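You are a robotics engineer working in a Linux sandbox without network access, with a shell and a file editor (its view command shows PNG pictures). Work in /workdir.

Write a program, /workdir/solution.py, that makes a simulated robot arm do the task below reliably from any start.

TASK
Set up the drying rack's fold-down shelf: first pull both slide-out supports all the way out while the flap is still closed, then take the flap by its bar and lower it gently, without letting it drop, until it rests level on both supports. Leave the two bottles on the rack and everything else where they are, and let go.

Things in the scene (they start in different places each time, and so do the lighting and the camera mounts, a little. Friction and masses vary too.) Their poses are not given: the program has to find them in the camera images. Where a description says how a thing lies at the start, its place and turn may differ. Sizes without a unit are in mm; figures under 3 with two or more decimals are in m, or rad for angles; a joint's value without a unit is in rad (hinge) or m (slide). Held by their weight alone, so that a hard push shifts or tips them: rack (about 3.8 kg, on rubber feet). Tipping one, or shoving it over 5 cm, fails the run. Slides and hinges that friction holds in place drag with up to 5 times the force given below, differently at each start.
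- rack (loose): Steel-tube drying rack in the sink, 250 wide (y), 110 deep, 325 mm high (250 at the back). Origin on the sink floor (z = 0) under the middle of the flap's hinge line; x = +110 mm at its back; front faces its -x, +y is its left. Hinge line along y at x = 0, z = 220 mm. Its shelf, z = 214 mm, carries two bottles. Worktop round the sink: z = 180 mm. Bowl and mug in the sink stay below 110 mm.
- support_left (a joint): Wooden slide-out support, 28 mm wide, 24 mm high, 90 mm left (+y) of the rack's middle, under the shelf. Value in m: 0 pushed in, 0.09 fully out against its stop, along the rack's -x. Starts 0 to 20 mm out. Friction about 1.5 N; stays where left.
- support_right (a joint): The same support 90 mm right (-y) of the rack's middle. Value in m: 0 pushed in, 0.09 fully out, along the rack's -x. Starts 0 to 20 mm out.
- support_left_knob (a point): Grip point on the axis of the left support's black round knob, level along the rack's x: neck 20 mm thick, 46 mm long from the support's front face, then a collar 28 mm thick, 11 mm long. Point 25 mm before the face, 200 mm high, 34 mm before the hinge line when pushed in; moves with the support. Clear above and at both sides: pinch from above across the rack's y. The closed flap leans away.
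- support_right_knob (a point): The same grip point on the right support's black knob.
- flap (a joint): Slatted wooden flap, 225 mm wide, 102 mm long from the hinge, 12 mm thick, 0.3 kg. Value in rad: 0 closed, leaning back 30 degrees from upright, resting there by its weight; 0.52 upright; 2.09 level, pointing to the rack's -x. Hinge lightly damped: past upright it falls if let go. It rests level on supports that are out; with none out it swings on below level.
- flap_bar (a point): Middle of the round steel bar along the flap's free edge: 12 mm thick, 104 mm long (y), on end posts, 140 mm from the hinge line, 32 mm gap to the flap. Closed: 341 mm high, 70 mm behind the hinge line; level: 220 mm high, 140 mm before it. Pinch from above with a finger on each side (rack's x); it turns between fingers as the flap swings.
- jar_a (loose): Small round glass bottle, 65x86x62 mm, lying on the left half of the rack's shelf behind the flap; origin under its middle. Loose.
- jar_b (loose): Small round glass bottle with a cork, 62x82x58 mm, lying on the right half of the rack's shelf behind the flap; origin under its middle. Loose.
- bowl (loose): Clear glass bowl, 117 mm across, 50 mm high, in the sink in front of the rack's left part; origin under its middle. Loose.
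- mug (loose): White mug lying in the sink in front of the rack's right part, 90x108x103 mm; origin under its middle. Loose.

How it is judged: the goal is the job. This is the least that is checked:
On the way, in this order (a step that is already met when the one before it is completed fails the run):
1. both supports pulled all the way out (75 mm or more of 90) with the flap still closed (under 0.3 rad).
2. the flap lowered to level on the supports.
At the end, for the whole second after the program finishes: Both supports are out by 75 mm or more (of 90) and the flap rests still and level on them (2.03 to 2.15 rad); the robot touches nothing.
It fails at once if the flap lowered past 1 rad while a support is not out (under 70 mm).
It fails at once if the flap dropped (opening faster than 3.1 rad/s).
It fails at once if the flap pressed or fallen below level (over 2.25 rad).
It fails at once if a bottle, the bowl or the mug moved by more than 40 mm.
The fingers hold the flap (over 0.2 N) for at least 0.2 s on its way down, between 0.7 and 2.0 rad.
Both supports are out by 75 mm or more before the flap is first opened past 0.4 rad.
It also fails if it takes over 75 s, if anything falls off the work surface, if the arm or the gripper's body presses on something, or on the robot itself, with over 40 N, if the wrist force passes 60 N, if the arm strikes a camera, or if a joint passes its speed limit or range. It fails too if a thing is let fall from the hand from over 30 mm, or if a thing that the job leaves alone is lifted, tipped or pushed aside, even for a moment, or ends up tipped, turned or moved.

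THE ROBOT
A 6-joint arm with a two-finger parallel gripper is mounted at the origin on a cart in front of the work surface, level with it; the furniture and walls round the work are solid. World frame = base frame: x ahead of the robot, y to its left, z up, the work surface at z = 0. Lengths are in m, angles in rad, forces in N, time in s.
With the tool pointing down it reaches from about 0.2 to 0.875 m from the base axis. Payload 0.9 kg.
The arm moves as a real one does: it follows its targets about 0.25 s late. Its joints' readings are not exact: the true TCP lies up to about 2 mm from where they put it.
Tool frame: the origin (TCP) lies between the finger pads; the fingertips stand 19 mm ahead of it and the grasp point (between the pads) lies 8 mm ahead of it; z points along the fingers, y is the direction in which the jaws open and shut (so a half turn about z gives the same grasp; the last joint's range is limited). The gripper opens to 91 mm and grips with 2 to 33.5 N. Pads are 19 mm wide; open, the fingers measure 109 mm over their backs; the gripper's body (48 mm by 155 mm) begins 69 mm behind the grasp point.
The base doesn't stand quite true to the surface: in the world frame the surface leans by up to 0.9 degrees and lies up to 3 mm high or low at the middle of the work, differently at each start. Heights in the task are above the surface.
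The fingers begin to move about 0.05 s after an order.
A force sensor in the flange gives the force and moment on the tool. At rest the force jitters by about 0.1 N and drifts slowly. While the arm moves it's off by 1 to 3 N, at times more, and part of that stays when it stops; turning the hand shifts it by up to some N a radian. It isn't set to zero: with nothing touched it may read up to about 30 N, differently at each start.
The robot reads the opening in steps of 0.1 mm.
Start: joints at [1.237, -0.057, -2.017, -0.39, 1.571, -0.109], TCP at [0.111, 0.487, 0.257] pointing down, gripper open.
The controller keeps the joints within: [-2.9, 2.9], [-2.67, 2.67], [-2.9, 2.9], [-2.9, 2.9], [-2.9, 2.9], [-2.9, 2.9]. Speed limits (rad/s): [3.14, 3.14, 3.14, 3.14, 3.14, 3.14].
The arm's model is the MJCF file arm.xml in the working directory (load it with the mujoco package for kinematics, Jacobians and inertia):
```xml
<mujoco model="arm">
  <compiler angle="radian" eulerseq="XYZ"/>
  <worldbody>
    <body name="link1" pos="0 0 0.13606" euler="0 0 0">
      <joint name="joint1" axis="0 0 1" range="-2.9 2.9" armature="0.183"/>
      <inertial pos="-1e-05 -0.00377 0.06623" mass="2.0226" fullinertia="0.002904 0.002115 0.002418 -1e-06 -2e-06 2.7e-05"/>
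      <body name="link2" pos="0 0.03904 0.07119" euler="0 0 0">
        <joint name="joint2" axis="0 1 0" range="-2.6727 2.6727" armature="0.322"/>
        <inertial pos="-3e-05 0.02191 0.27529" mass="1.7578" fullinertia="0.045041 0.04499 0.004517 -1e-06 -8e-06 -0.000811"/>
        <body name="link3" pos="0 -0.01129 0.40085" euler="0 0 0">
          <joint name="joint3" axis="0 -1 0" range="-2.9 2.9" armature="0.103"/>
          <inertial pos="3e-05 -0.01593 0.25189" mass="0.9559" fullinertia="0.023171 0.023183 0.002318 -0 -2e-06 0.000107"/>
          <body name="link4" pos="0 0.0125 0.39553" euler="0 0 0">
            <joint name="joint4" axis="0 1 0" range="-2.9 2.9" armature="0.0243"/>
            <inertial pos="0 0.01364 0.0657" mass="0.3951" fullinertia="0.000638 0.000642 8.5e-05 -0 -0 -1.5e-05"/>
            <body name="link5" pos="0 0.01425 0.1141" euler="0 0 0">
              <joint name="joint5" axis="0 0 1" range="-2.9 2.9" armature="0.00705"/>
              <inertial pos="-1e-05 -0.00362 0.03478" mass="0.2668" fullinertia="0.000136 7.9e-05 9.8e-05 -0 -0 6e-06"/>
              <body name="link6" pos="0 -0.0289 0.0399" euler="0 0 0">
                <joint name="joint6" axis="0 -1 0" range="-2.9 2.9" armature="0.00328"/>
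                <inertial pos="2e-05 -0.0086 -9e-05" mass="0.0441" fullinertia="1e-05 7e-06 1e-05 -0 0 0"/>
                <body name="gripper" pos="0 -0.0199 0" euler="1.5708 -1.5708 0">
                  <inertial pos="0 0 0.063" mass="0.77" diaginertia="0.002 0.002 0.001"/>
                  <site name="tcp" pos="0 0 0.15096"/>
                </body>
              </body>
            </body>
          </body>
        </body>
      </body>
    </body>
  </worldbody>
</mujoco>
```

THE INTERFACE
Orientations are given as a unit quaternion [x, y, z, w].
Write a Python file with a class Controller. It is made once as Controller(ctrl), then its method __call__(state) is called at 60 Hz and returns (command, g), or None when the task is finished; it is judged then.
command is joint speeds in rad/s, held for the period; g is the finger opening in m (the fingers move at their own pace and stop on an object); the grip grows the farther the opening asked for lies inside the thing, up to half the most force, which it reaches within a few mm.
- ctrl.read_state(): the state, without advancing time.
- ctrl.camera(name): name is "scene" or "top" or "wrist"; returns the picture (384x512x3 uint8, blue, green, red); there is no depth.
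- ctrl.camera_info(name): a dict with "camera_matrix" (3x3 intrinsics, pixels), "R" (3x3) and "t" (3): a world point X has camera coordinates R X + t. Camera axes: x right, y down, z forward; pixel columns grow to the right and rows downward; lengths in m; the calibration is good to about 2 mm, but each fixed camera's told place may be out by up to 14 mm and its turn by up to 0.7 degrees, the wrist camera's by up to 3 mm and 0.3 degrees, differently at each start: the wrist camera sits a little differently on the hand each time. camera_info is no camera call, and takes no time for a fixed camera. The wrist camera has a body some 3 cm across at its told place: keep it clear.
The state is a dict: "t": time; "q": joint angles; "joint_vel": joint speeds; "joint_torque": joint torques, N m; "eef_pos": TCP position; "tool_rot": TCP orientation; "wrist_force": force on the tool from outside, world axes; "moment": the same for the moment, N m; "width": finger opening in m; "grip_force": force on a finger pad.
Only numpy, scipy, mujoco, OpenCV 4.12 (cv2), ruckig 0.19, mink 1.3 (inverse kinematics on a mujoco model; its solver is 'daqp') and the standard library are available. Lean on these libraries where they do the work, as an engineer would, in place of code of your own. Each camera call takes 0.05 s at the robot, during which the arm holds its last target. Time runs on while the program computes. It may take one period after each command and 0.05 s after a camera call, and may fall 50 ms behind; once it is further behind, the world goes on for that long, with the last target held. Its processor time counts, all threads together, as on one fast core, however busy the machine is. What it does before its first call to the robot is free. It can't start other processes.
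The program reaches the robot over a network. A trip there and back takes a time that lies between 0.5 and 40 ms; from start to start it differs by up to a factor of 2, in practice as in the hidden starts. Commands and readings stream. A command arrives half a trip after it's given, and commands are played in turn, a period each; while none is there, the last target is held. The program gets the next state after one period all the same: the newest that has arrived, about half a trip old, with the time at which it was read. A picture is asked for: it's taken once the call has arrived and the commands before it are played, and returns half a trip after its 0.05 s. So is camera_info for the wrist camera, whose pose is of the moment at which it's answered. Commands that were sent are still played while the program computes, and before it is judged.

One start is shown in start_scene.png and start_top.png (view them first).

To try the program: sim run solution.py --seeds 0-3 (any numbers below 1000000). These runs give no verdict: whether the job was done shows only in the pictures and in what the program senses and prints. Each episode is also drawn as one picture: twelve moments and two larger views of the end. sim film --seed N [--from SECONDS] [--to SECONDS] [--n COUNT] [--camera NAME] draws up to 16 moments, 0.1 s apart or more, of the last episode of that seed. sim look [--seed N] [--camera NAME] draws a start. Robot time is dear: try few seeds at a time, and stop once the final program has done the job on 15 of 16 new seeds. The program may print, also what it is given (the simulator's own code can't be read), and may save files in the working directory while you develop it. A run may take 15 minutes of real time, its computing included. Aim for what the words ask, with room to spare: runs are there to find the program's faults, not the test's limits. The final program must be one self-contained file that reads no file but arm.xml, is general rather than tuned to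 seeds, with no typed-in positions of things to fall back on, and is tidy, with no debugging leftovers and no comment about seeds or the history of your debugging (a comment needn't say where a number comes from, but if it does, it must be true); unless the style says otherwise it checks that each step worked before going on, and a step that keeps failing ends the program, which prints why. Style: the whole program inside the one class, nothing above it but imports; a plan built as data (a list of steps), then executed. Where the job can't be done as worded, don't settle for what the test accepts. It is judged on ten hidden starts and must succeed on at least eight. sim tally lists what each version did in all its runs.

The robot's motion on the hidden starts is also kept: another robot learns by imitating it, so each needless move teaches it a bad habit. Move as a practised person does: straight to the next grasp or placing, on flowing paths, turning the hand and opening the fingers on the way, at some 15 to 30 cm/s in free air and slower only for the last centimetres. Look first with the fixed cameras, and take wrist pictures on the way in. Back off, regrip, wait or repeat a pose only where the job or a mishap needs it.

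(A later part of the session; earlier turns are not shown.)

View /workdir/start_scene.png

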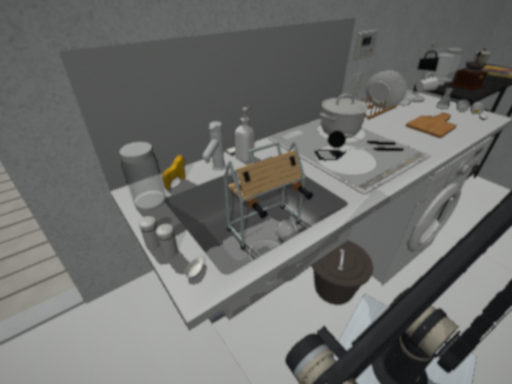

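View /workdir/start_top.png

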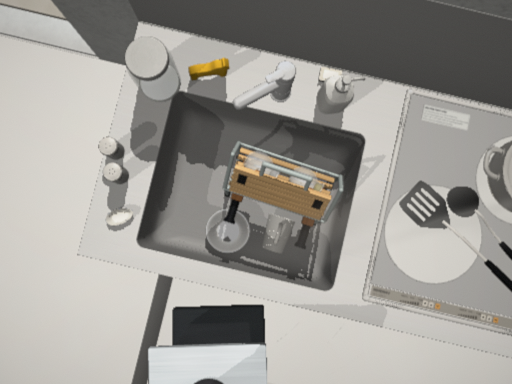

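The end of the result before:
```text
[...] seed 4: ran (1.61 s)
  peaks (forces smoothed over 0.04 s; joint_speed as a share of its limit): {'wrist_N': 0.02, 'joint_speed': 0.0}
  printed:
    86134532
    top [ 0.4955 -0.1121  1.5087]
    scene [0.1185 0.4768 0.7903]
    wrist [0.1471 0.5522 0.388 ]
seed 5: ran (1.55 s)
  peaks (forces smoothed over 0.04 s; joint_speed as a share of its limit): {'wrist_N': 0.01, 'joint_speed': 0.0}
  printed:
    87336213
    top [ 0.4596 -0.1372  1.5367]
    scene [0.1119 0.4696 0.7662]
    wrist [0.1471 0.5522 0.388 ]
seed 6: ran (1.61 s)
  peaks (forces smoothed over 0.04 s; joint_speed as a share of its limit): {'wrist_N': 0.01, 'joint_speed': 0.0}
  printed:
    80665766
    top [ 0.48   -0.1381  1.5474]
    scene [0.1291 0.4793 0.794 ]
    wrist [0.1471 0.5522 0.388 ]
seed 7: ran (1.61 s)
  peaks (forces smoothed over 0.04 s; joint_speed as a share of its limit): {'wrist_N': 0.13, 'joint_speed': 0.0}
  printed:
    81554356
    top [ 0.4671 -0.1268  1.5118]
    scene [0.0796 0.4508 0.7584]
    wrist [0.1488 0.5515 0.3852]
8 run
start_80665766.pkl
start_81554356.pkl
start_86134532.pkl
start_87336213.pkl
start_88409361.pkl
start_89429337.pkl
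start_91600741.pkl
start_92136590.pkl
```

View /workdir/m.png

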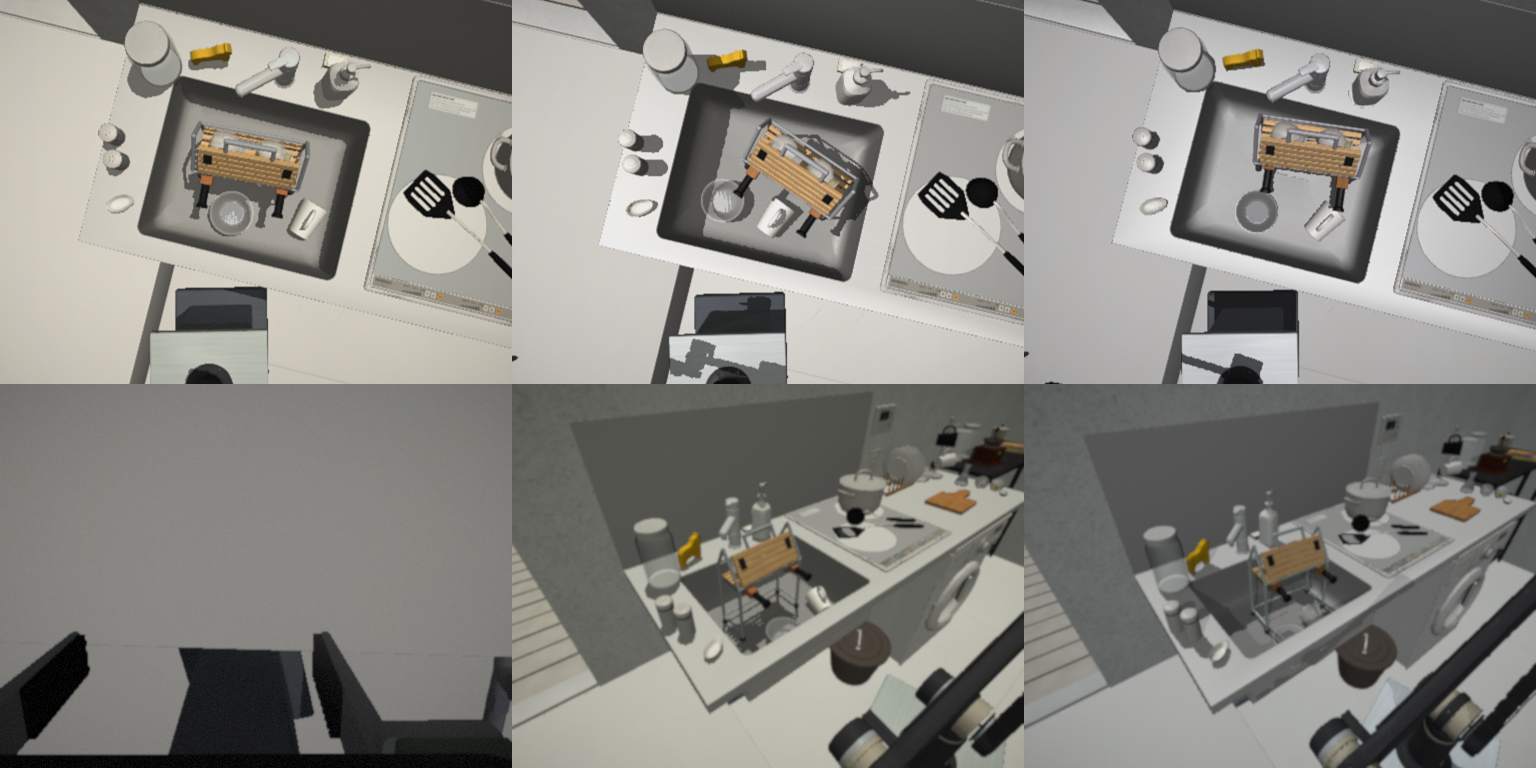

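```bash
cd /workdir; cat > dev/a.py <<'E'
import pickle,glob,numpy as np,cv2
from scipy.spatial.transform import Rotation as Ro
np.set_printoptions(precision=4,suppress=True)
ks=[89429337,91600741,92136590,88409361,86134532,87336213,80665766,81554356]
T=[];S=[]
for j,k in enumerate(ks):
    d=pickle.load(open(f'data/start_{k}.pkl','rb'))
    st=d['state']
    if j==0:
        print(st)
        for n in('top','scene','wrist'): print(n,d[n][1])
    Rt=Ro.from_quat(st['tool_rot']).as_matrix(); i=d['wrist'][1];R=np.array(i['R'])
    if j<2: print(Rt,Rt.T@(-R.T@i['t']-st['eef_pos']),Rt.T@R.T)
    T.append(cv2.resize(d['top'][0][90:260,170:380],None,fx=2.3,fy=2.3,interpolation=cv2.INTER_CUBIC))
    S.append(cv2.resize(d['scene'][0][110:260,170:380],None,fx=2.3,fy=2.3,interpolation=cv2.INTER_CUBIC))
cv2.imwrite('m.png',np.vstack([np.hstack(T[:4]),np.hstack(S[:4]),np.hstack(T[4:]),np.hstack(S[4:])]))
E
python dev/a.py
```

View /workdir/m.png

```text
{'t': 0.2417, 'q': array([ 1.2371, -0.0571, -2.0174, -0.3869,  1.5734, -0.1092]), 'joint_vel': array([-0.0001, -0.0001, -0.0007, -0.0009, -0.0003, -0.0001]), 'joint_torque': array([  0.0156, -10.2245,  10.3786,  -1.9214,   0.0565,  -0.0202]), 'eef_pos': array([0.1106, 0.4871, 0.2571]), 'tool_rot': array([ 0.7818,  0.6235, -0.0018, -0.0004]), 'wrist_force': array([  4.5127,   8.5358, -14.3092]), 'moment': array([ 0.2207, -0.295 , -0.0845]), 'grip_force': 0.0, 'width': 0.091125}
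top {'camera_matrix': array([[554.2217,   0.    , 254.7234],
       [  0.    , 554.2217, 186.9432],
       [  0.    ,   0.    ,   1.    ]]), 'R': array([[-0.003 , -1.    , -0.0075],
       [-0.9984,  0.0034, -0.0569],
       [ 0.057 ,  0.0073, -0.9983]]), 't': array([-0.1054,  0.5754,  1.4962])}
scene {'camera_matrix': array([[292.44  ,   0.    , 254.6387],
       [  0.    , 292.44  , 190.9656],
       [  0.    ,   0.    ,   1.    ]]), 'R': array([[-0.8213, -0.5699, -0.0252],
       [-0.3344,  0.5168, -0.7881],
       [ 0.4622, -0.6389, -0.615 ]]), 't': array([0.3534, 0.4122, 0.7074])}
wrist {'camera_matrix': array([[397.707 ,   0.    , 254.6316],
       [  0.    , 397.707 , 195.0231],
       [  0.    ,   0.    ,   1.    ]]), 'R': array([[ 0.9749, -0.2225, -0.0025],
       [-0.2138, -0.9399,  0.2663],
       [-0.0616, -0.259 , -0.9639]]), 't': array([-0.0202,  0.4471,  0.526 ])}
[[ 0.2226  0.9749 -0.0033]
 [ 0.9749 -0.2226 -0.0017]
 [-0.0024 -0.0029 -1.    ]] [ 0.0712  0.0213 -0.1311] [[ 0.0001 -0.9645 -0.264 ]
 [ 1.     -0.      0.0004]
 [-0.0004 -0.264   0.9645]]
[[ 0.2213  0.9752 -0.0038]
 [ 0.9752 -0.2213 -0.0015]
 [-0.0023 -0.0034 -1.    ]] [ 0.0712  0.0213 -0.1311] [[ 0.0001 -0.9645 -0.264 ]
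 [ 1.     -0.      0.0004]
 [-0.0004 -0.264   0.9645]]
```

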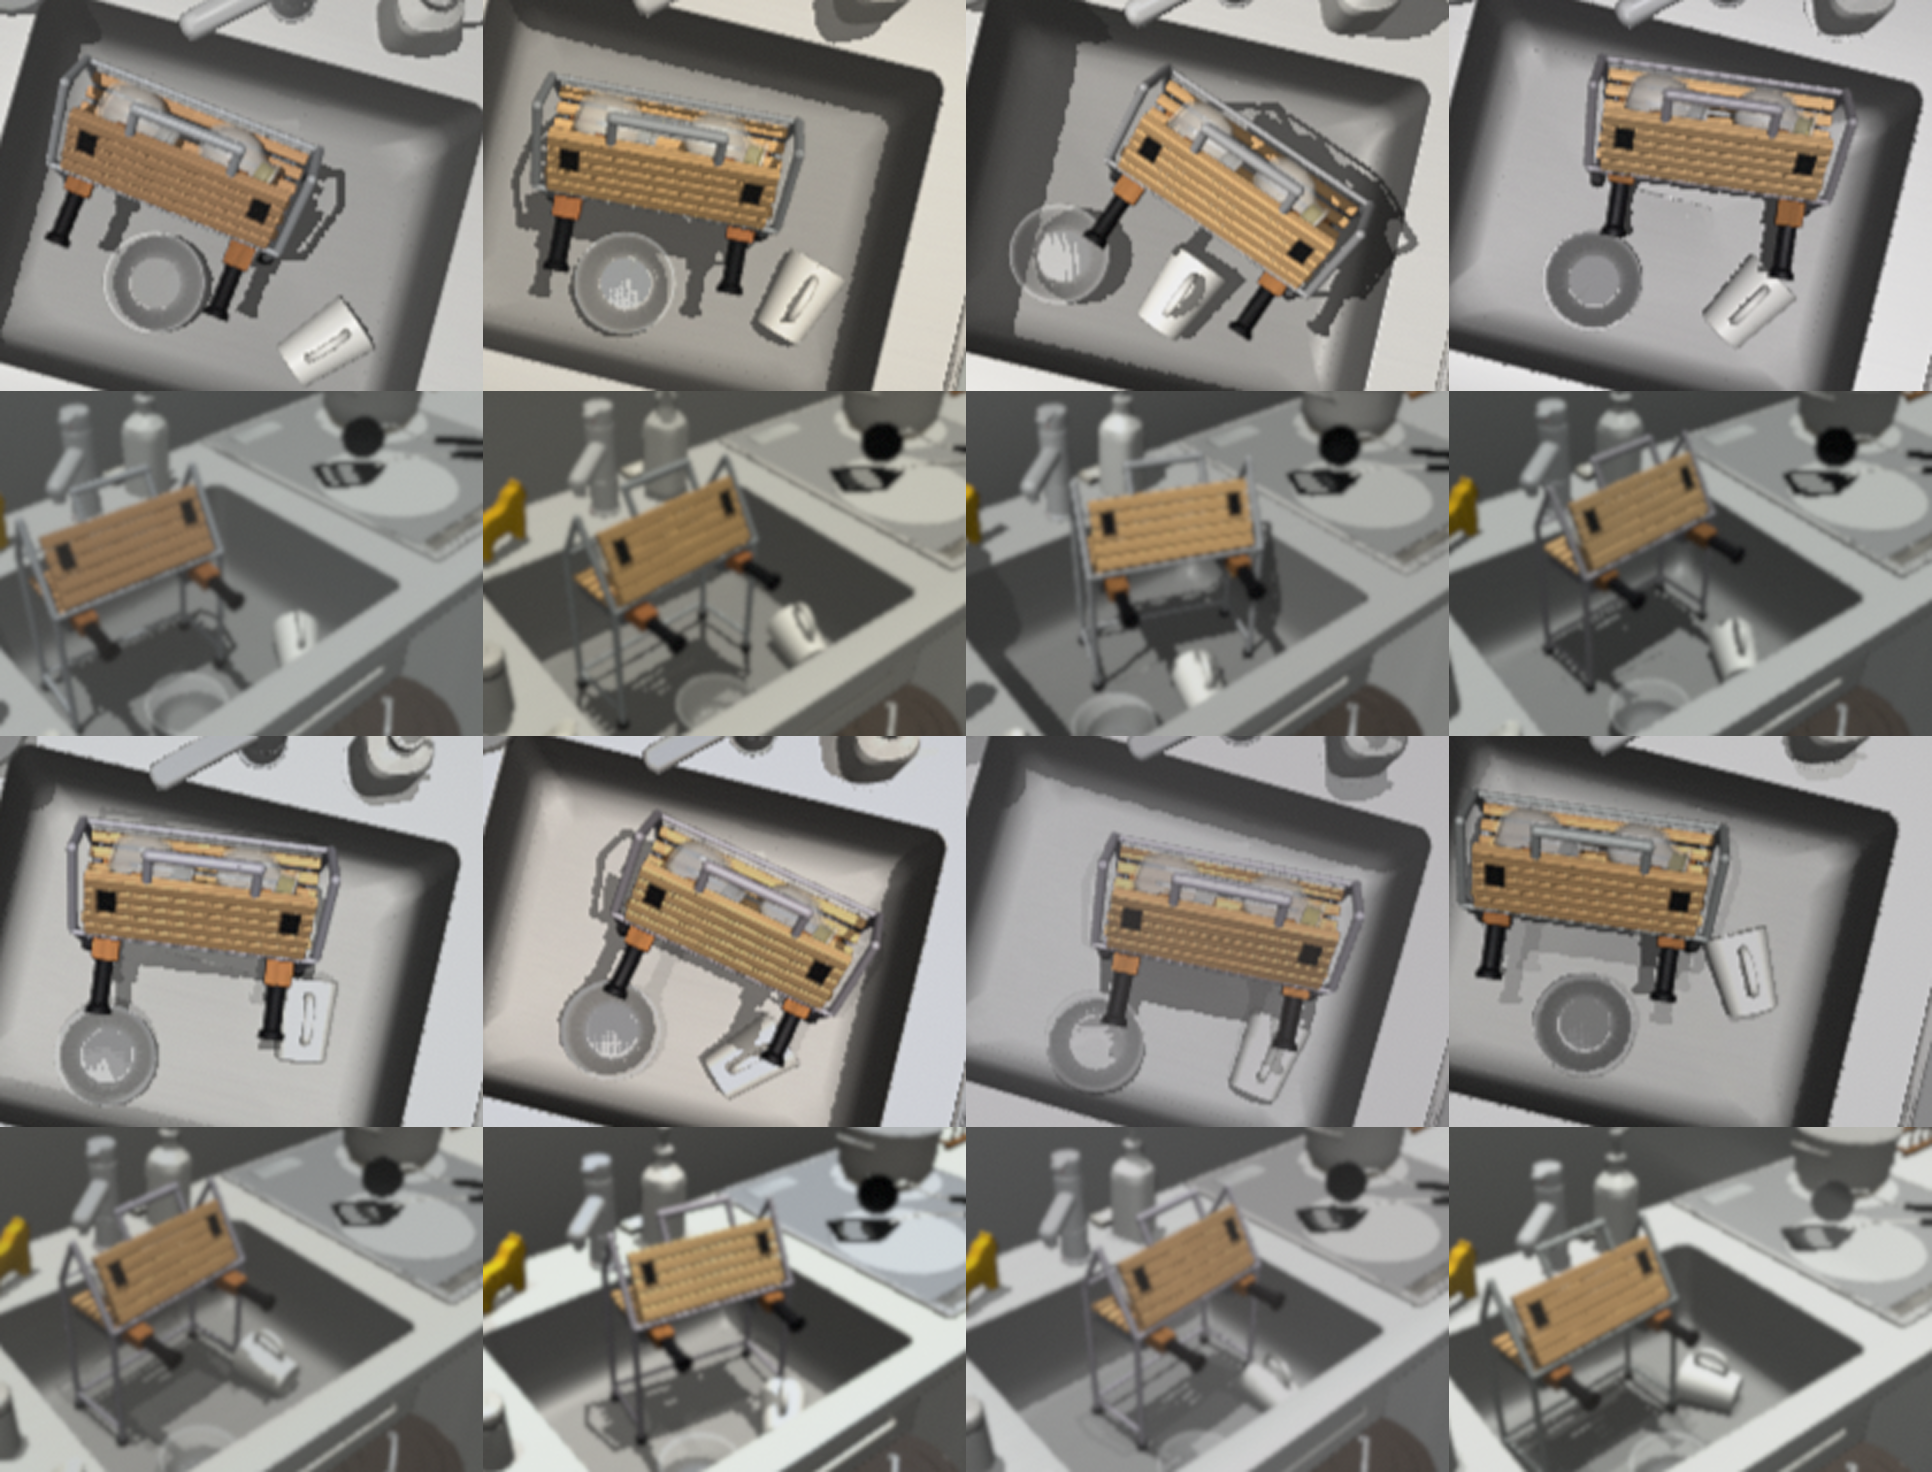

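```bash
cd /workdir; cat > dev/b.py <<'E'
import pickle,glob,numpy as np,cv2,itertools
np.set_printoptions(precision=4,suppress=True)
ks=[89429337,91600741,92136590,88409361,86134532,87336213,80665766,81554356]
def back(i,uv,z):
    R=i['R'];c=-R.T@i['t'];d=R.T@np.linalg.solve(i['camera_matrix'],[*uv,1]);return c+d*(z-c[2])/d[2]
M=[]
for k in ks:
    d=pickle.load(open(f'data/start_{k}.pkl','rb'));im,i=d['top']
    h=cv2.cvtColor(im,cv2.COLOR_BGR2HSV);m=cv2.inRange(h,(5,70,70),(25,210,255))
    M.append(cv2.resize(m[90:260,170:380],None,fx=2,fy=2))
    cs,hi=cv2.findContours(m,cv2.RETR_CCOMP,cv2.CHAIN_APPROX_NONE)
    P=[]
    for c,hh in zip(cs,hi[0]):
        if hh[3]>=0 and cv2.contourArea(c)>30:
            uv=c[:,0].mean(0);v=h[int(uv[1]),int(uv[0]),2]
            if v<90:P.append(back(i,uv,.28));print(P[-1],cv2.contourArea(c),v,end='|')
    e=P[0]-P[1];print(np.linalg.norm(e),np.degrees(np.arctan(-e[0]/e[1])),np.median(h[m>0],0))
W=[pickle.load(open(f'data/start_{k}.pkl','rb'))['wrist'][0][200:] for k in ks]
W=[(255*(w/255.)**.5).astype(np.uint8) for w in W]
cv2.imwrite('m.png',np.hstack([np.vstack(W[:4]),np.vstack(W[4:])]))
E
python dev/b.py
cat > dev/survey.py <<'E'
import numpy as np, pickle, cv2, mujoco
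from scipy.spatial.transform import Rotation as Ro
def back(i,uv,z):
    R=i['R'];c=-R.T@i['t'];d=R.T@np.linalg.solve(i['camera_matrix'],[*uv,1]);return c+d*(z-c[2])/d[2]
class Controller:
    def __init__(s,c):
        s.c=c;s.m=mujoco.MjModel.from_xml_path('arm.xml');s.d=mujoco.MjData(s.m);s.log=[];s.pics=[];s.g=0.091
        s.gen=s.run()
    def ik(s,p,R):
        q=s.q.copy()
        for _ in range(40):
            s.d.qpos[:]=q;mujoco.mj_kinematics(s.m,s.d);mujoco.mj_comPos(s.m,s.d)
            J=np.zeros((6,6));mujoco.mj_jacSite(s.m,s.d,J[:3],J[3:],0)
            e=np.r_[p-s.d.site_xpos[0],Ro.from_matrix(R@s.d.site_xmat[0].reshape(3,3).T).as_rotvec()]
            dq=np.linalg.solve(J,e);q+=dq*min(1,.3/max(abs(dq).max(),1e-9))
        return q
    def go(s,p,R,T):
        q1=s.ik(p,R);q0=s.q.copy();n=int(T*60);print(q1.round(2))
        for k in range(1,n+1+50):
            u=min(1,k/n);q=q0+(q1-q0)*u**3*(10-15*u+6*u*u);v=(q-s.q)*60;s.q=q
            yield v,s.g
        s.pics.append((s.c.camera('wrist'),s.c.camera_info('wrist'),s.c.read_state()))
    def run(s):
        s.q=s.st['q'].copy()
        im,i=s.c.camera('top'),s.c.camera_info('top')
        h=cv2.cvtColor(im,cv2.COLOR_BGR2HSV);m=cv2.inRange(h,(5,70,70),(25,210,255))
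        cs,hi=cv2.findContours(m,cv2.RETR_CCOMP,cv2.CHAIN_APPROX_NONE);P=[]
        for c,hh in zip(cs,hi[0]):
            if hh[3]>=0 and cv2.contourArea(c)>30:
                uv=c[:,0].mean(0)
                if h[int(uv[1]),int(uv[0]),2]<90:P.append(back(i,uv,.28))
        e=P[0]-P[1];yaw=np.arctan(-e[0]/e[1]);Rr=Ro.from_euler('z',yaw).as_matrix()
        o=(P[0]+P[1])/2-Rr@[.028,0,.28]
        def R(t,y=0):return Rr@Ro.from_euler('YZX',[-t,y,180],degrees=True).as_matrix()
        s.g=.05
        for p,r,T in [((-.06,.05,.40),R(12),3),((-.06,.09,.29),R(12),1.2),((-.06,-.09,.29),R(12),1.5),((-.09,.02,.33),R(35),1.5),((.0,-.02,.43),R(0,90),2),((.07,0,.40),R(0,90),1.2)]:
            yield from s.go(o+Rr@p,r,T)
        pickle.dump((s.pics,s.log,o,yaw),open(f'/workdir/data/survey_{int(im.astype(np.int64).sum())}.pkl','wb'))
    def __call__(s,st):
        s.st=st;r=next(s.gen,None);s.log.append((st,s.q.copy()));return r
E
```

View /workdir/m.png

```text
[ 0.5723 -0.1704  0.28  ] 80.0 28|[ 0.6402 -0.002   0.28  ] 79.5 24|0.18165362134798957 -21.964520596918593 [ 15. 110. 148.]
[ 0.5507 -0.1855  0.28  ] 83.0 18|[ 0.5872 -0.0096  0.28  ] 83.0 22|[ 0.8142 -0.0231  0.28  ] 183.0 82|0.17960143928453887 -11.71995919921682 [ 17. 122. 150.]
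[ 0.5138 -0.2583  0.28  ] 68.0 24|[ 0.6212 -0.1116  0.28  ] 74.0 26|0.18177068676298008 -36.19718346079758 [ 17. 115. 177.]
[ 0.5908 -0.288   0.28  ] 80.0 24|[ 0.6185 -0.1089  0.28  ] 83.0 23|0.1812250387669947 -8.8139059911924 [ 16. 106. 151.]
[ 0.5897 -0.2168  0.28  ] 86.0 21|[ 0.6179 -0.0398  0.28  ] 86.0 23|0.1792307859280319 -9.045119910557663 [ 16. 111. 153.]
[ 0.5283 -0.2642  0.28  ] 79.5 21|[ 0.6078 -0.1039  0.28  ] 75.5 19|0.17892245008539268 -26.399001168037294 [ 17. 110. 157.]
[ 0.5463 -0.282   0.28  ] 80.0 46|[ 0.5766 -0.1027  0.28  ] 86.0 52|0.18185681338178558 -9.585383071934567 [ 15.  97. 140.]
[ 0.59   -0.1798  0.28  ] 86.5 18|[ 0.6163 -0.0011  0.28  ] 86.0 17|0.18065712478130735 -8.388695785680087 [ 16. 116. 141.]
```

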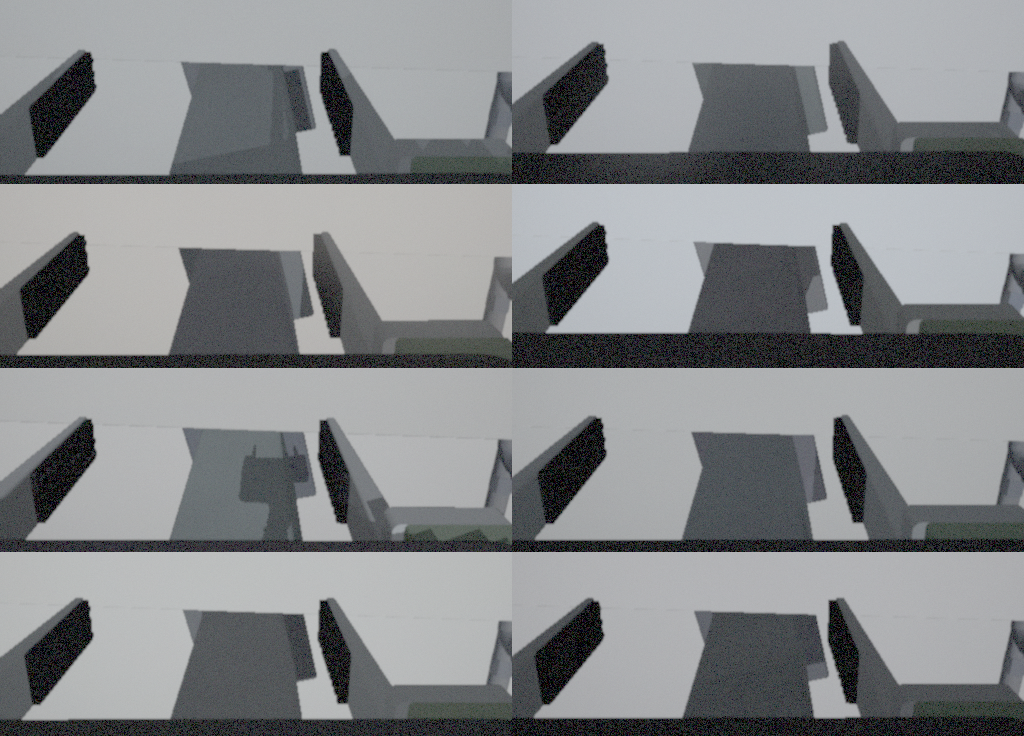

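```bash
cd /workdir; sim run dev/survey.py --seeds 1-2; sim run dev/survey.py --seeds 6; ls data pics; python -c "
import pickle,cv2,numpy as np,glob
rows=[]
for f in sorted(glob.glob('data/survey*'))[:2]:
    I=[p[0] for p in pickle.load(open(f,'rb'))[0]]
    rows+=[np.hstack(I[:3]),np.hstack(I[3:])]
cv2.imwrite('m.png',np.vstack(rows))"
```

View /workdir/m.png

```text
seed 1: ran (17.51 s)
  peaks (forces smoothed over 0.04 s; joint_speed as a share of its limit): {'wrist_N': 0.56, 'joint_speed': 0.47}
  printed:
    [-0.17 -0.24 -1.89 -0.29  1.56  0.03]
    [-0.08 -0.15 -2.11 -0.6   1.55  0.12]
    [-0.48 -0.17 -2.12 -0.58  1.63 -0.27]
    [-0.25 -0.35 -2.39 -1.08  1.59 -0.03]
    [-0.3  -0.01 -1.52  0.05  1.57 -1.67]
    [-0.26  0.17 -1.41 -0.01  1.57 -1.63]
seed 2: ran (17.48 s)
  peaks (forces smoothed over 0.04 s; joint_speed as a share of its limit): {'wrist_N': 0.54, 'joint_speed': 0.5}
  printed:
    [-0.25 -0.13 -1.8  -0.29  1.49  0.38]
    [-0.17 -0.01 -1.97 -0.58  1.48  0.45]
    [-0.54 -0.18 -2.14 -0.59  1.55  0.09]
    [-0.22 -0.22 -2.29 -1.06  1.34  0.34]
    [-0.43  0.03 -1.48  0.06  1.57 -1.37]
    [-0.42  0.21 -1.36  0.    1.57 -1.36]
seed 1 drawn, picture: /workdir/pics/film_10_1.png
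seed 2 drawn, picture: /workdir/pics/film_10_2.png
2 run
seed 6: ran (17.6 s)
  peaks (forces smoothed over 0.04 s; joint_speed as a share of its limit): {'wrist_N': 0.65, 'joint_speed': 0.45}
  printed:
    [-0.39 -0.23 -1.88 -0.29  1.62 -0.22]
    [-0.3  -0.16 -2.12 -0.59  1.6  -0.13]
    [-0.67 -0.07 -2.03 -0.57  1.67 -0.49]
    [-0.53 -0.32 -2.36 -1.05  1.78 -0.3 ]
    [-0.47  0.05 -1.47  0.06  1.57 -1.87]
    [-0.41  0.21 -1.36  0.    1.57 -1.81]
seed 6 drawn, picture: /workdir/pics/film_11_6.png
1 run
data:
start_80665766.pkl
start_81554356.pkl
start_86134532.pkl
start_87336213.pkl
start_88409361.pkl
start_89429337.pkl
start_91600741.pkl
start_92136590.pkl
survey_80665766.pkl
survey_91600741.pkl
survey_92136590.pkl

pics:
film_10_1.png
film_10_2.png
film_11_6.png
look_1.png
look_2.png
look_3.png
look_4.png
look_5.png
```

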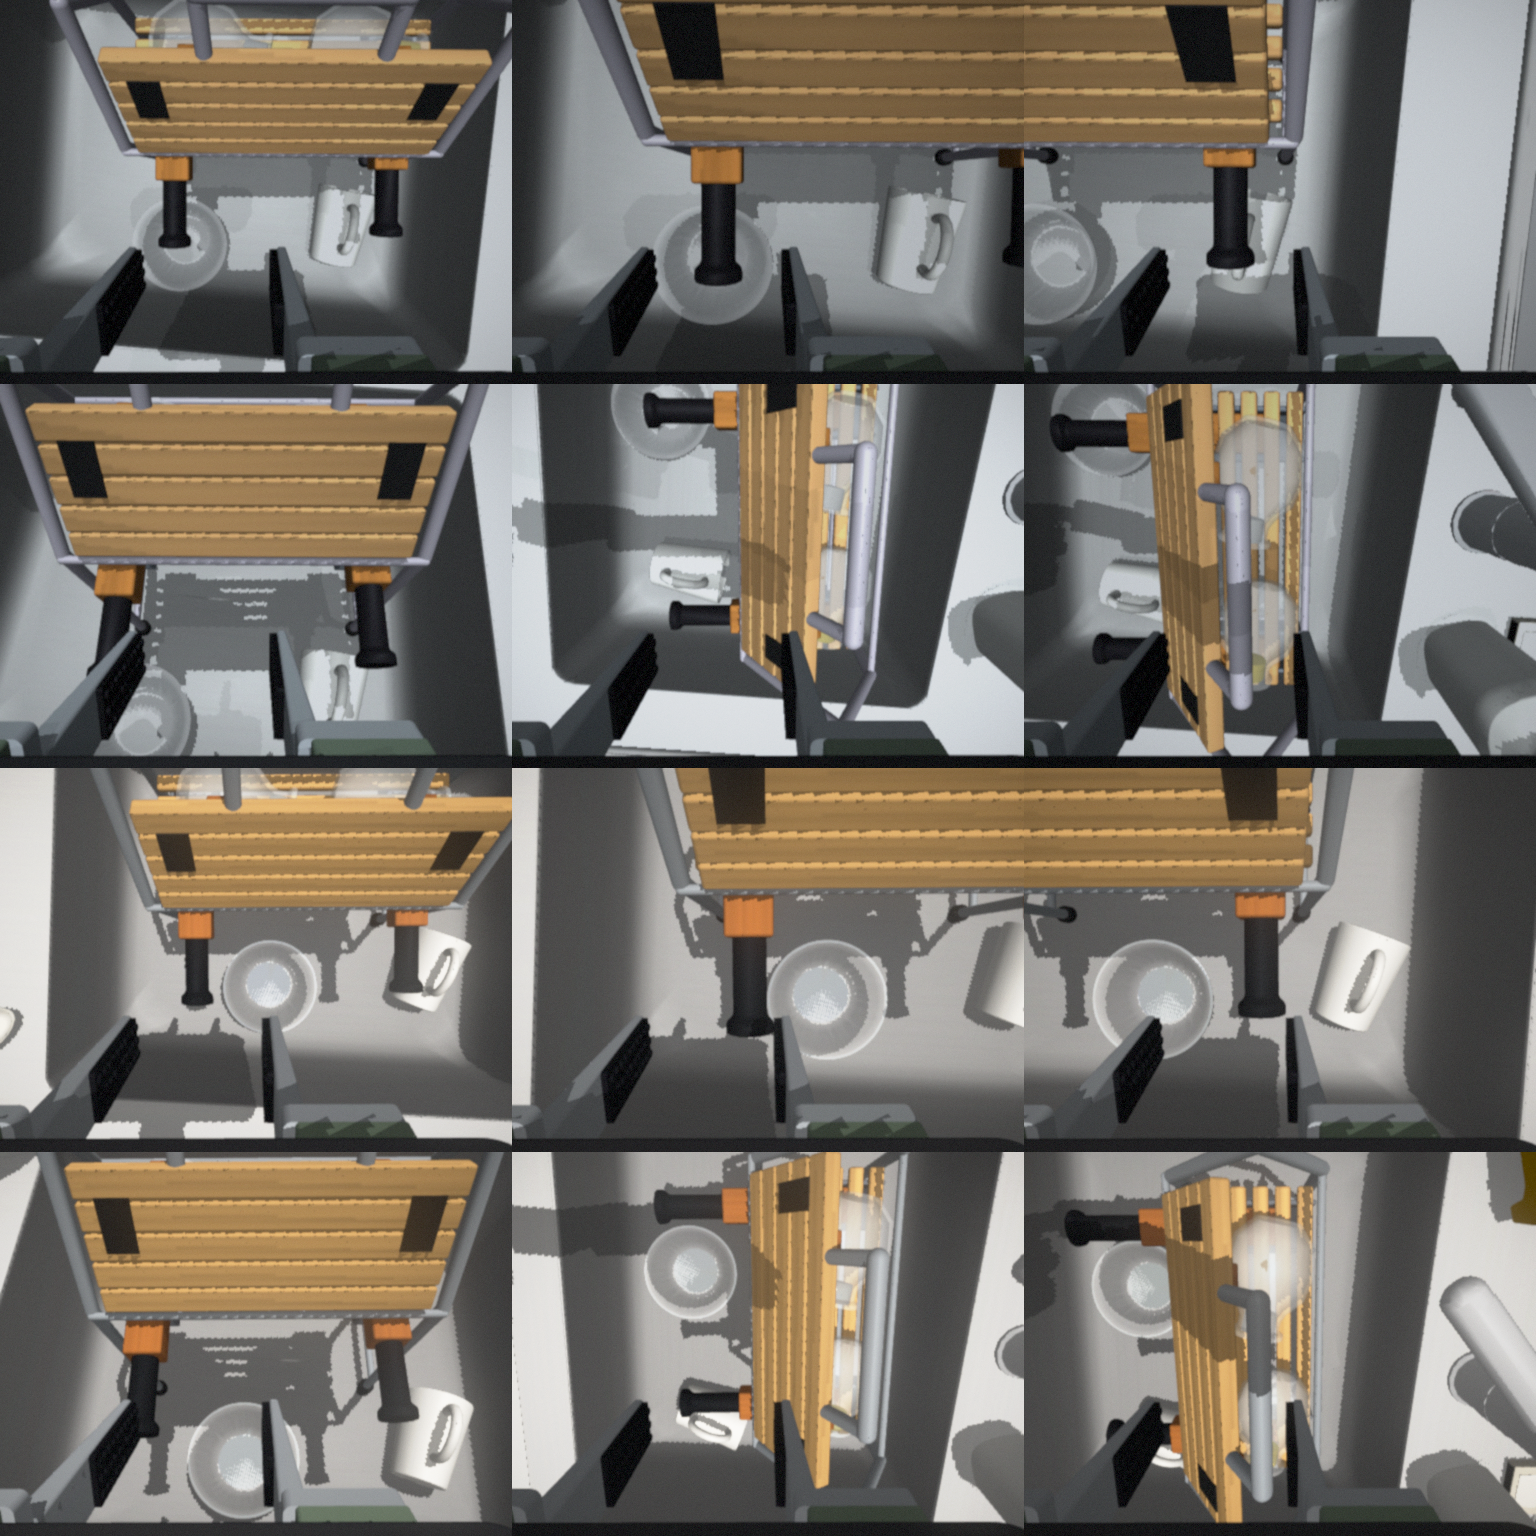

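```bash
cd /workdir; cat > dev/c.py <<'E'
import pickle,glob,numpy as np,cv2
from scipy.spatial.transform import Rotation as Ro
from scipy.optimize import least_squares
from scipy.ndimage import map_coordinates
np.set_printoptions(precision=2,suppress=True,linewidth=160)
D=[pickle.load(open(f,'rb')) for f in sorted(glob.glob('data/survey*'))]
def fl(u,y,n):return np.array([.5*u-.866*n,y,.22+.866*u+.5*n])
def edges(g,s):
    u0,u1,w,yc,n,W,U=g;E=[]
    for k,sg in enumerate((1,-1)):
        y=sg*yc;c=fl((u0+u1)/2,y,n)
        for u in(u0,u1):E.append((fl(u,y-w*.7,n),fl(u,y+w*.7,n),c,'p'))
        for yy in(y-w,y+w):E.append((fl(u0+.004,yy,n),fl(u1-.004,yy,n),c,'p'))
        E.append((fl(.012,sg*W,.006),fl(.096,sg*W,.006),fl(.05,sg*.2,.006),'f'))
        x=-.009-s[k];y=sg*.09
        E.append((np.array([x,y-.004,.211]),np.array([x,y+.004,.211]),np.array([x-.02,y,.211]),'s'))
        for t in(1,-1):E.append((np.array([x+.002,y+t*.014,.212]),np.array([x+.005,y+t*.014,.212]),np.array([x,y+t*.03,.212]),'f'))
    E.append((fl(U,-.03,-.006),fl(U,.03,-.006),fl(.2,0,-.006),'t'))
    return E
def proj(P,x,i):
    Wd=Ro.from_rotvec([x[3],x[4],0]).apply(Ro.from_euler('z',x[5]).apply(P))+x[:3]
    C=Ro.from_rotvec(x[11:14]).apply(Wd@i['R'].T+i['t']+x[8:11]);C=C@i['camera_matrix'].T
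    return C[...,:2]/C[...,2:]
def samp(g,s):
    E=edges(g,s);return np.concatenate([np.linspace(e[0],e[1],6) for e in E]),E
g=np.array([.045,.08,.01,.09,.008,.1125,.102]);X=[]
for pics,log,o,yaw in D:
    x=np.zeros(14);x[:3]=o;x[5]=yaw;x[6:8]=.01
    im,i,_=pics[0]
    h=cv2.cvtColor(cv2.blur(im,(3,3)),cv2.COLOR_BGR2HSV);m=cv2.inRange(h,(5,70,75),(25,230,255))
    cs,hi=cv2.findContours(m,cv2.RETR_CCOMP,cv2.CHAIN_APPROX_NONE)
    uv=np.array(sorted([tuple(c[:,0].mean(0)) for c,hh in zip(cs,hi[0]) if hh[3]>=0 and cv2.contourArea(c)>500 and h[int(c[:,0,1].mean()),int(c[:,0,0].mean()),2]<75]));print(uv)
    x[[0,1,2,5]]=least_squares(lambda v:(proj(np.array([fl(.062,.09,.008),fl(.062,-.09,.008)]),np.r_[v[:3],0,0,v[3],x[6:]],i)-uv).ravel(),x[[0,1,2,5]]).x
    X.append(x)
for it,rad in enumerate((18,14,12,6,4,4)):
    obs=[]
    for k,(pics,*_) in enumerate(D):
        for j,(im,i,_) in enumerate(pics):
            if it==0 and j:continue
            ch=cv2.GaussianBlur(im[...,2].astype('f')-im[...,0],(0,0),.8)
            P,E=samp(g,X[k][6:8]);uv=proj(P,X[k],i);idx=[];N=[];T=[]
            cam=Ro.from_euler('z',-X[k][5]).apply(-i['R'].T@i['t']-X[k][:3])
            for a,p in enumerate(uv):
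                e=E[a//6]
                if e[3]=='f' and (cam[1]-e[0][1])*(e[2][1]-e[0][1])>0:continue
                if e[3]=='t' and j==3:continue
                if j==5 and e[3] in 'ps':continue
                q=proj(np.array(e[:3]),X[k],i);d=q[1]-q[0];n=np.array([-d[1],d[0]])/np.hypot(*d);n*=np.sign(n@(q[2]-q[0]))
                if not(4<p[0]<507 and 4<p[1]<245):continue
                t=np.arange(-rad,rad,.1);S=p+t[:,None]*n
                gr=map_coordinates(ch,(S-n).T[::-1],order=3,prefilter=False)-map_coordinates(ch,(S+n).T[::-1],order=3,prefilter=False)
                if gr.max()>12:idx.append(a);N.append(n);T.append(S[gr.argmax()])
            if idx:obs.append((k,i,idx,np.array(N),np.array(T)))
    def res(v):
        g=v[:7];Xs=v[7:].reshape(-1,14);Ps=[samp(g,x[6:8])[0] for x in Xs]
        r=[((proj(Ps[k][idx],Xs[k],i)-T)*N).sum(1) for k,i,idx,N,T in obs]
        for x in Xs:r+=[x[3:5]/.01*.5,x[8:11]/.002*.5,x[11:]/.003*.5,x[2:3]/.003*.5]
        if it==0:r.append((g[3:]-[.09,.008,.1125,.102])*1e5);r+=[x[[3,4,8,9,10,11,12,13]]*1e5 for x in Xs]
        return np.concatenate(r)
    s=least_squares(res,np.r_[g,np.ravel(X)],loss='cauchy' if it>2 else 'soft_l1',f_scale=.6,x_scale=.001,max_nfev=40);g=s.x[:7];X=s.x[7:].reshape(-1,14)
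    print(g*1e3,np.median(abs(s.fun)))
print(X*1e3);print([(d[2]*1e3,d[3]) for d in D])
I=[]
for im,i,_ in D[1][0]:
    x=X[1];im=cv2.resize(im,None,fx=1.5,fy=1.5,interpolation=cv2.INTER_CUBIC)
    L=[e[:2] for e in edges(g,x[6:8])]+[(fl(.14,-.052,0),fl(.14,.052,0)),(fl(0,-.125,0),fl(0,.125,0))]+[((-.066-s,y-.014,.2),(-.066-s,y+.014,.2)) for s,y in zip(x[6:8],(.09,-.09))]
    for l in L:
        q=(((proj(np.array(l),x,i)+.5)*1.5-.5)*16).astype(int);cv2.line(im,tuple(q[0]),tuple(q[1]),(0,255,0),1,cv2.LINE_AA,4)
    I.append(im)
cv2.imwrite('m.png',np.vstack([np.hstack(I[:2]),np.hstack(I[3:5])]))
log=D[1][1]
for st,q in log[228:355:5]:print(round(st['t'],3),(q[2]*1e3).round(1),(st['q'][2]*1e3).round(1),st['wrist_force'],((st['q']-q)*1e3))
print([round(l[0]['width'],4) for l in log[:50:2]])
for _,i,st in D[1][0]:
    Rt=Ro.from_quat(st['tool_rot']).as_matrix();print(1e3*Rt.T@(-i['R'].T@i['t']-st['eef_pos']),st['wrist_force'])
E
python dev/c.py
```

View /workdir/m.png

```text
[[148.27  99.19]
 [431.86 100.82]]
[[175.99  83.91]
 [456.09  81.6 ]]
[[175.91 115.96]
 [451.78 117.31]]
[ 53.32  88.71   9.99  90.     8.   112.5  102.  ] 0.11393478541873292
[ 52.42  87.12   9.97  90.12   8.24 112.54 100.25] 0.25226989100738695
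[ 52.49  87.03   9.98  90.12   8.44 112.58  99.92] 0.22752282622044442
[ 53.02  87.4    9.98  90.11   7.61 112.2  100.73] 0.21771084216159367
[ 52.98  87.47   9.97  90.11   7.3  112.05 101.09] 0.2080599180296306
[ 52.92  87.43   9.98  90.11   7.33 112.07 101.03] 0.207561430408738
[[ 531.27 -181.59    1.25   -0.46    9.66 -175.52   13.19    3.05    1.83   -0.24   -1.96   -2.39   -0.39    0.22]
 [ 545.87 -107.71   -1.25   -1.35   16.74 -200.48   15.34    5.59   -1.18    0.63   -0.05   -0.99    0.75    0.94]
 [ 533.57 -167.33   -2.37    9.44    0.01 -626.1    14.48    7.41    1.28    1.55    0.91   -0.25    1.68    5.39]]
[(array([ 533.81, -187.66,    0.  ]), np.float64(-0.16729649467018667)), (array([541.5 , -91.88,   0.  ]), np.float64(-0.20455187622573154)), (array([ 544.9 , -168.38,    0.  ]), np.float64(-0.6317600313393535))]
3.867 -1894.9 -1894.8 [-7.55 -6.27 -5.1 ] [-1.01  0.03  0.   -2.67 -1.49  0.34]
4.075 -1895.2 -1894.8 [-7.53 -6.33 -5.  ] [-1.41 -0.11  0.34 -2.19 -2.41  0.2 ]
4.158 -1898.3 -1894.8 [-7.6  -6.39 -4.81] [-2.73 -1.44  3.43  2.21 -2.35 -1.05]
4.242 -1906.3 -1894.9 [-7.51 -6.22 -4.82] [-6.05 -4.9  11.47 13.66 -1.81 -4.29]
4.325 -1920.2 -1894.9 [-7.65 -6.38 -5.12] [-11.76 -10.83  25.31  32.77  -0.82  -9.36]
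4.408 -1939.6 -1896.8 [-8.01 -6.52 -3.75] [-19.17 -18.89  42.85  54.13  -1.11 -15.63]
4.492 -1963.6 -1904.8 [-7.56 -6.61 -3.81] [-26.04 -26.09  58.83  77.21  -3.35 -22.21]
4.575 -1990.5 -1918.0 [-6.76 -7.03 -3.41] [-31.76 -31.89  72.41  97.79  -0.84 -28.05]
4.658 -2018.1 -1935.8 [-6.85 -7.41 -4.43] [-35.81 -35.94  82.32 112.98   1.5  -32.38]
4.742 -2044.6 -1957.2 [-6.66 -6.91 -4.13] [-37.8  -37.97  87.39 120.78   3.8  -34.58]
4.825 -2067.7 -1981.2 [-7.32 -6.56 -4.64] [-37.41 -37.53  86.57 119.95   7.02 -34.33]
4.908 -2086.1 -2006.5 [-7.72 -7.14 -4.77] [-34.25 -34.5   79.65 110.53   7.36 -31.64]
4.992 -2098.8 -2031.3 [-7.85 -7.36 -3.85] [-28.98 -29.25  67.52  93.69   6.34 -26.85]
5.075 -2105.8 -2053.9 [-7.99 -6.72 -4.74] [-21.73 -22.49  51.88  71.83   5.04 -20.64]
5.158 -2108.1 -2072.8 [-7.64 -7.15 -4.38] [-13.51 -15.38  35.3   48.56   3.91 -14.22]
5.242 -2108.2 -2087.0 [-7.43 -6.08 -5.22] [-8.06 -9.27 21.22 28.38  1.38 -8.44]
5.325 -2108.2 -2096.4 [-7.95 -6.86 -4.22] [-4.66 -5.18 11.83 14.7  -0.25 -4.52]
5.408 -2108.2 -2101.8 [-7.69 -7.21 -4.67] [-2.89 -2.82  6.41  6.54 -1.31 -2.23]
5.492 -2108.2 -2104.7 [-7.35 -6.98 -4.48] [-2.1  -1.55  3.5   2.04 -1.97 -0.99]
5.575 -2108.2 -2106.3 [-7.39 -6.99 -4.33] [-1.77 -0.88  1.95 -0.33 -2.38 -0.35]
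5.658 -2108.2 -2107.1 [-7.78 -6.87 -4.23] [-1.66 -0.51  1.11 -1.52 -2.63 -0.02]
5.742 -2108.2 -2107.6 [-7.78 -6.79 -4.28] [-1.6  -0.31  0.65 -2.12 -2.78  0.15]
5.825 -2108.2 -2107.8 [-7.58 -7.2  -4.12] [-1.56 -0.19  0.4  -2.41 -2.88  0.23]
5.908 -2108.2 -2108.0 [-7.74 -6.85 -4.36] [-1.52 -0.11  0.25 -2.55 -2.95  0.26]
5.992 -2108.2 -2108.1 [-8.07 -6.94 -4.29] [-1.48 -0.07  0.16 -2.61 -2.99  0.28]
6.192 -2108.2 -2108.2 [-7.7  -6.94 -4.35] [-1.35 -0.03  0.08 -2.65 -3.05  0.33]
[0.0911, 0.0911, 0.0911, 0.0906, 0.088, 0.0841, 0.0798, 0.075, 0.0703, 0.0653, 0.0604, 0.0556, 0.0527, 0.0514, 0.0506, 0.0504, 0.0501, 0.0501, 0.05, 0.05, 0.05, 0.05, 0.05, 0.05, 0.05]
[  71.19   21.3  -131.1 ] [-7.9  -6.52 -4.81]
[  71.19   21.3  -131.1 ] [-7.88 -6.91 -4.26]
[  71.19   21.3  -131.1 ] [-7.46 -6.71 -4.21]
[  71.19   21.3  -131.11] [-8.29 -6.59 -6.37]
[  71.19   21.3  -131.11] [ 1.63 -7.82 -3.68]
[  71.19   21.3  -131.1 ] [ 1.02 -8.15 -3.62]
```

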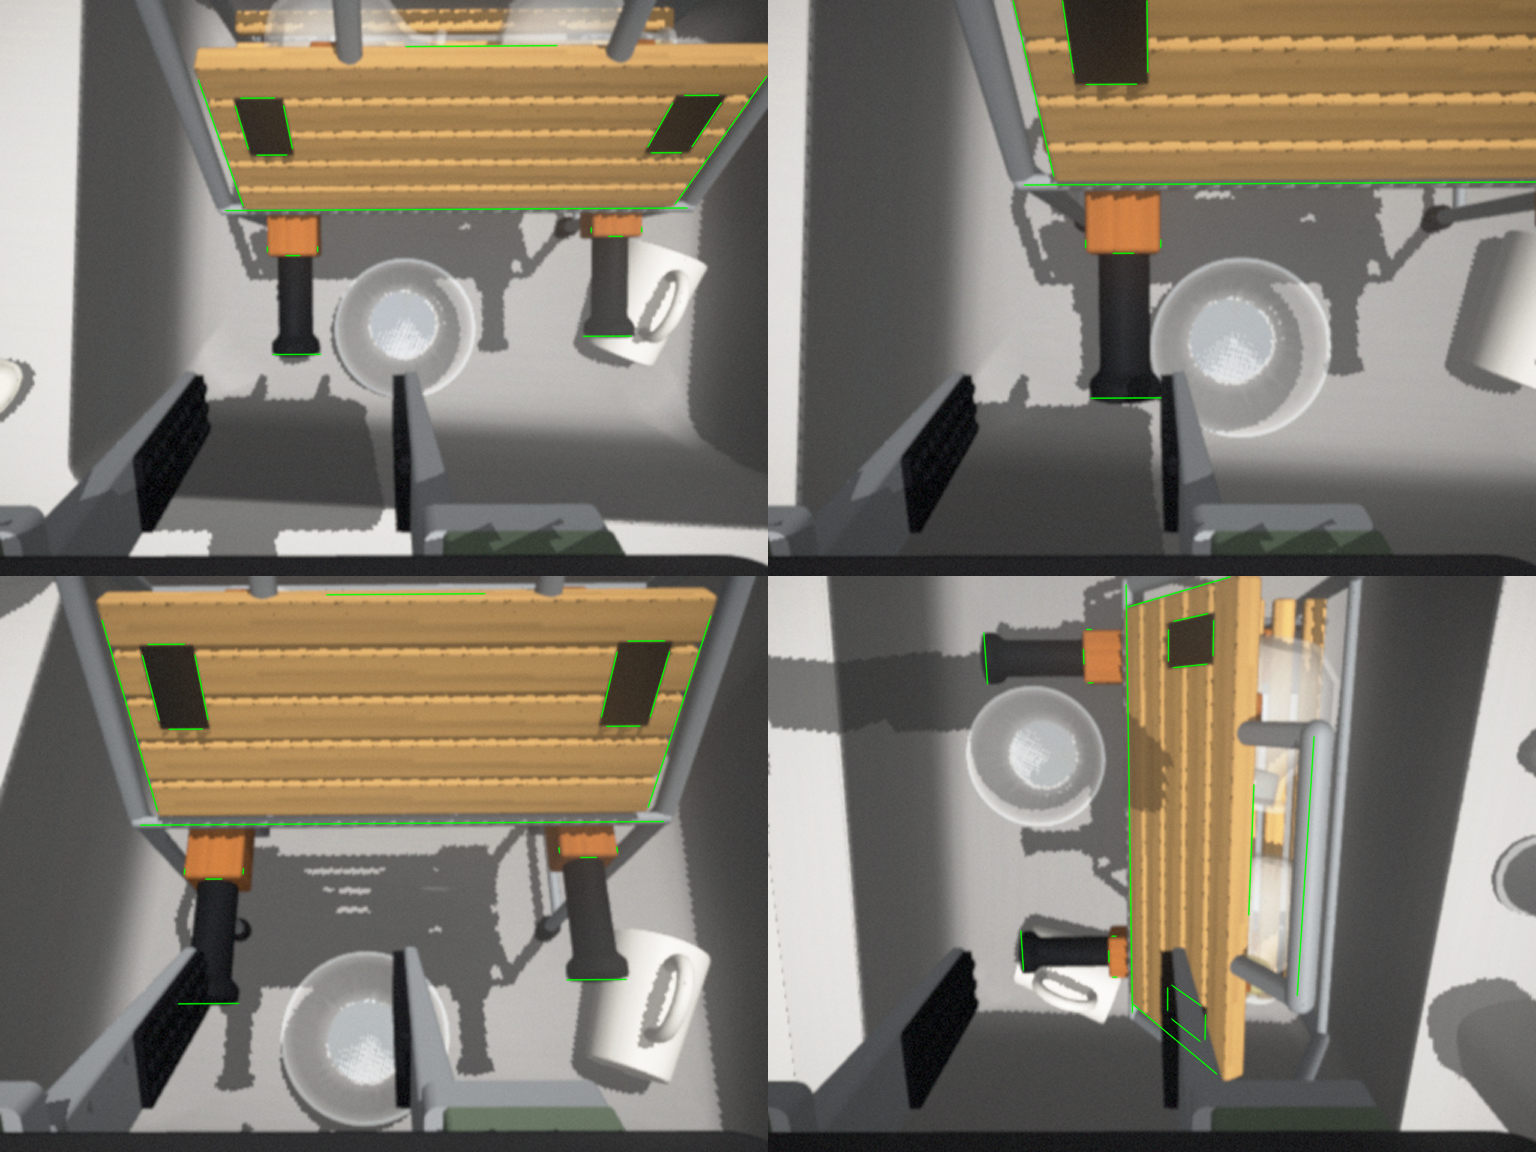

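```bash
cd /workdir; cat > dev/d.py <<'E'
import pickle,glob,numpy as np,cv2
from scipy.spatial.transform import Rotation as Ro
np.set_printoptions(precision=2,suppress=True)
ks=[89429337,91600741,92136590,88409361,86134532,87336213,80665766,81554356]
def ray(i,uv):
    R=i['R'];d=R.T@np.linalg.solve(i['camera_matrix'],[*uv,1]);return -R.T@i['t'],d/np.linalg.norm(d)
d=pickle.load(open(f'data/start_{ks[1]}.pkl','rb'))
for n,a,b in[('spout',(241,88),(722-512,538-384)),('tap',(289,57),(732-512,500-384)),('soap',(350,66),(762-512,483-384)),('jar',(146,42),(650-512,525-384)),('salt',(107,132),(660-512,601-384))]:
    (c,u),(e,v)=ray(d['top'][1],a),ray(d['scene'][1],b);t=np.linalg.lstsq(np.c_[u,-v],e-c,rcond=None)[0];print(n,1e3*(c+u*t[0]),1e3*(e+v*t[1]))
Z=[]
for k in ks:
    d=pickle.load(open(f'data/start_{k}.pkl','rb'));im,i=d['wrist'];st=d['state'];Rt=Ro.from_quat(st['tool_rot']).as_matrix()
    g=cv2.cvtColor(im,cv2.COLOR_BGR2GRAY);rays=[];z=[]
    for sg in(-1,1):
        p=i['camera_matrix']@(i['R']@(st['eef_pos']+Rt@[.007,sg*.047,.019])+i['t']);u,v=np.round(p[:2]/p[2]).astype(int)
        w=cv2.resize(cv2.GaussianBlur(g[v-20:v+20,u-20:u+20],(0,0),.7),None,fx=4,fy=4,interpolation=cv2.INTER_CUBIC)
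        r,c=np.nonzero(w<.75*np.median(w[:16]));top=r<r.min()+8
        tip=np.array([c[top].mean(),r.min()]);uv=(tip+.5)/4-.5+[u-20,v-20]
        w=cv2.cvtColor(w,8);cv2.circle(w,tuple(tip.astype(int)),2,(0,0,255),-1);z.append(w)
        c,dd=ray(i,uv);dd=Rt.T@dd;rays.append(dd/dd[2]);c=Rt.T@(c-st['eef_pos'])
    L=.094/(rays[1][1]-rays[0][1]);print(1e3*(c+L*(rays[0]+rays[1])/2),1e3*L*(rays[0][0]-rays[1][0]))
    Z.append(np.vstack(z))
for s,o in((1,[-1.18+.75*.16,.63+.99*.16,-.05]),(2,[1.28+1.68*.16-.15,1.55+.04,.91]),(6,[1.83-.39*.16,-.24+2.39*.16,-1.96])):print(s,Rt.T@i['R'].T@o)
cv2.imwrite('m.png',np.hstack(Z))
E
python dev/d.py
```

View /workdir/m.png

```text
spout [745.5  -87.97 275.5 ] [745.8  -87.69 275.57]
tap [ 792.48 -191.35  357.08] [ 792.13 -191.66  357.01]
soap [ 764.26 -313.6   386.15] [ 762.16 -315.19  385.93]
jar [823.69 103.84 377.79] [821.27 100.65 376.49]
salt [652.56 214.01 273.46] [654.19 216.   274.19]
[12.34  3.3   7.66] -0.39454461087712595
[12.75  0.64  8.13] 0.009722016001786305
[11.32  2.72  9.96] 0.5240221398406751
[13.74  2.42  7.7 ] 0.009218046994906326
[14.31  2.56 10.76] -0.399606862311584
[15.82  3.16 10.07] 0.4133938547439918
[13.58  3.3   6.64] -0.3909059573631542
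[13.7   1.78  7.9 ] -0.09176751695581918
1 [-0.75 -1.06 -0.26]
2 [-1.77  1.4   0.46]
6 [ 0.38  1.77 -1.93]
```

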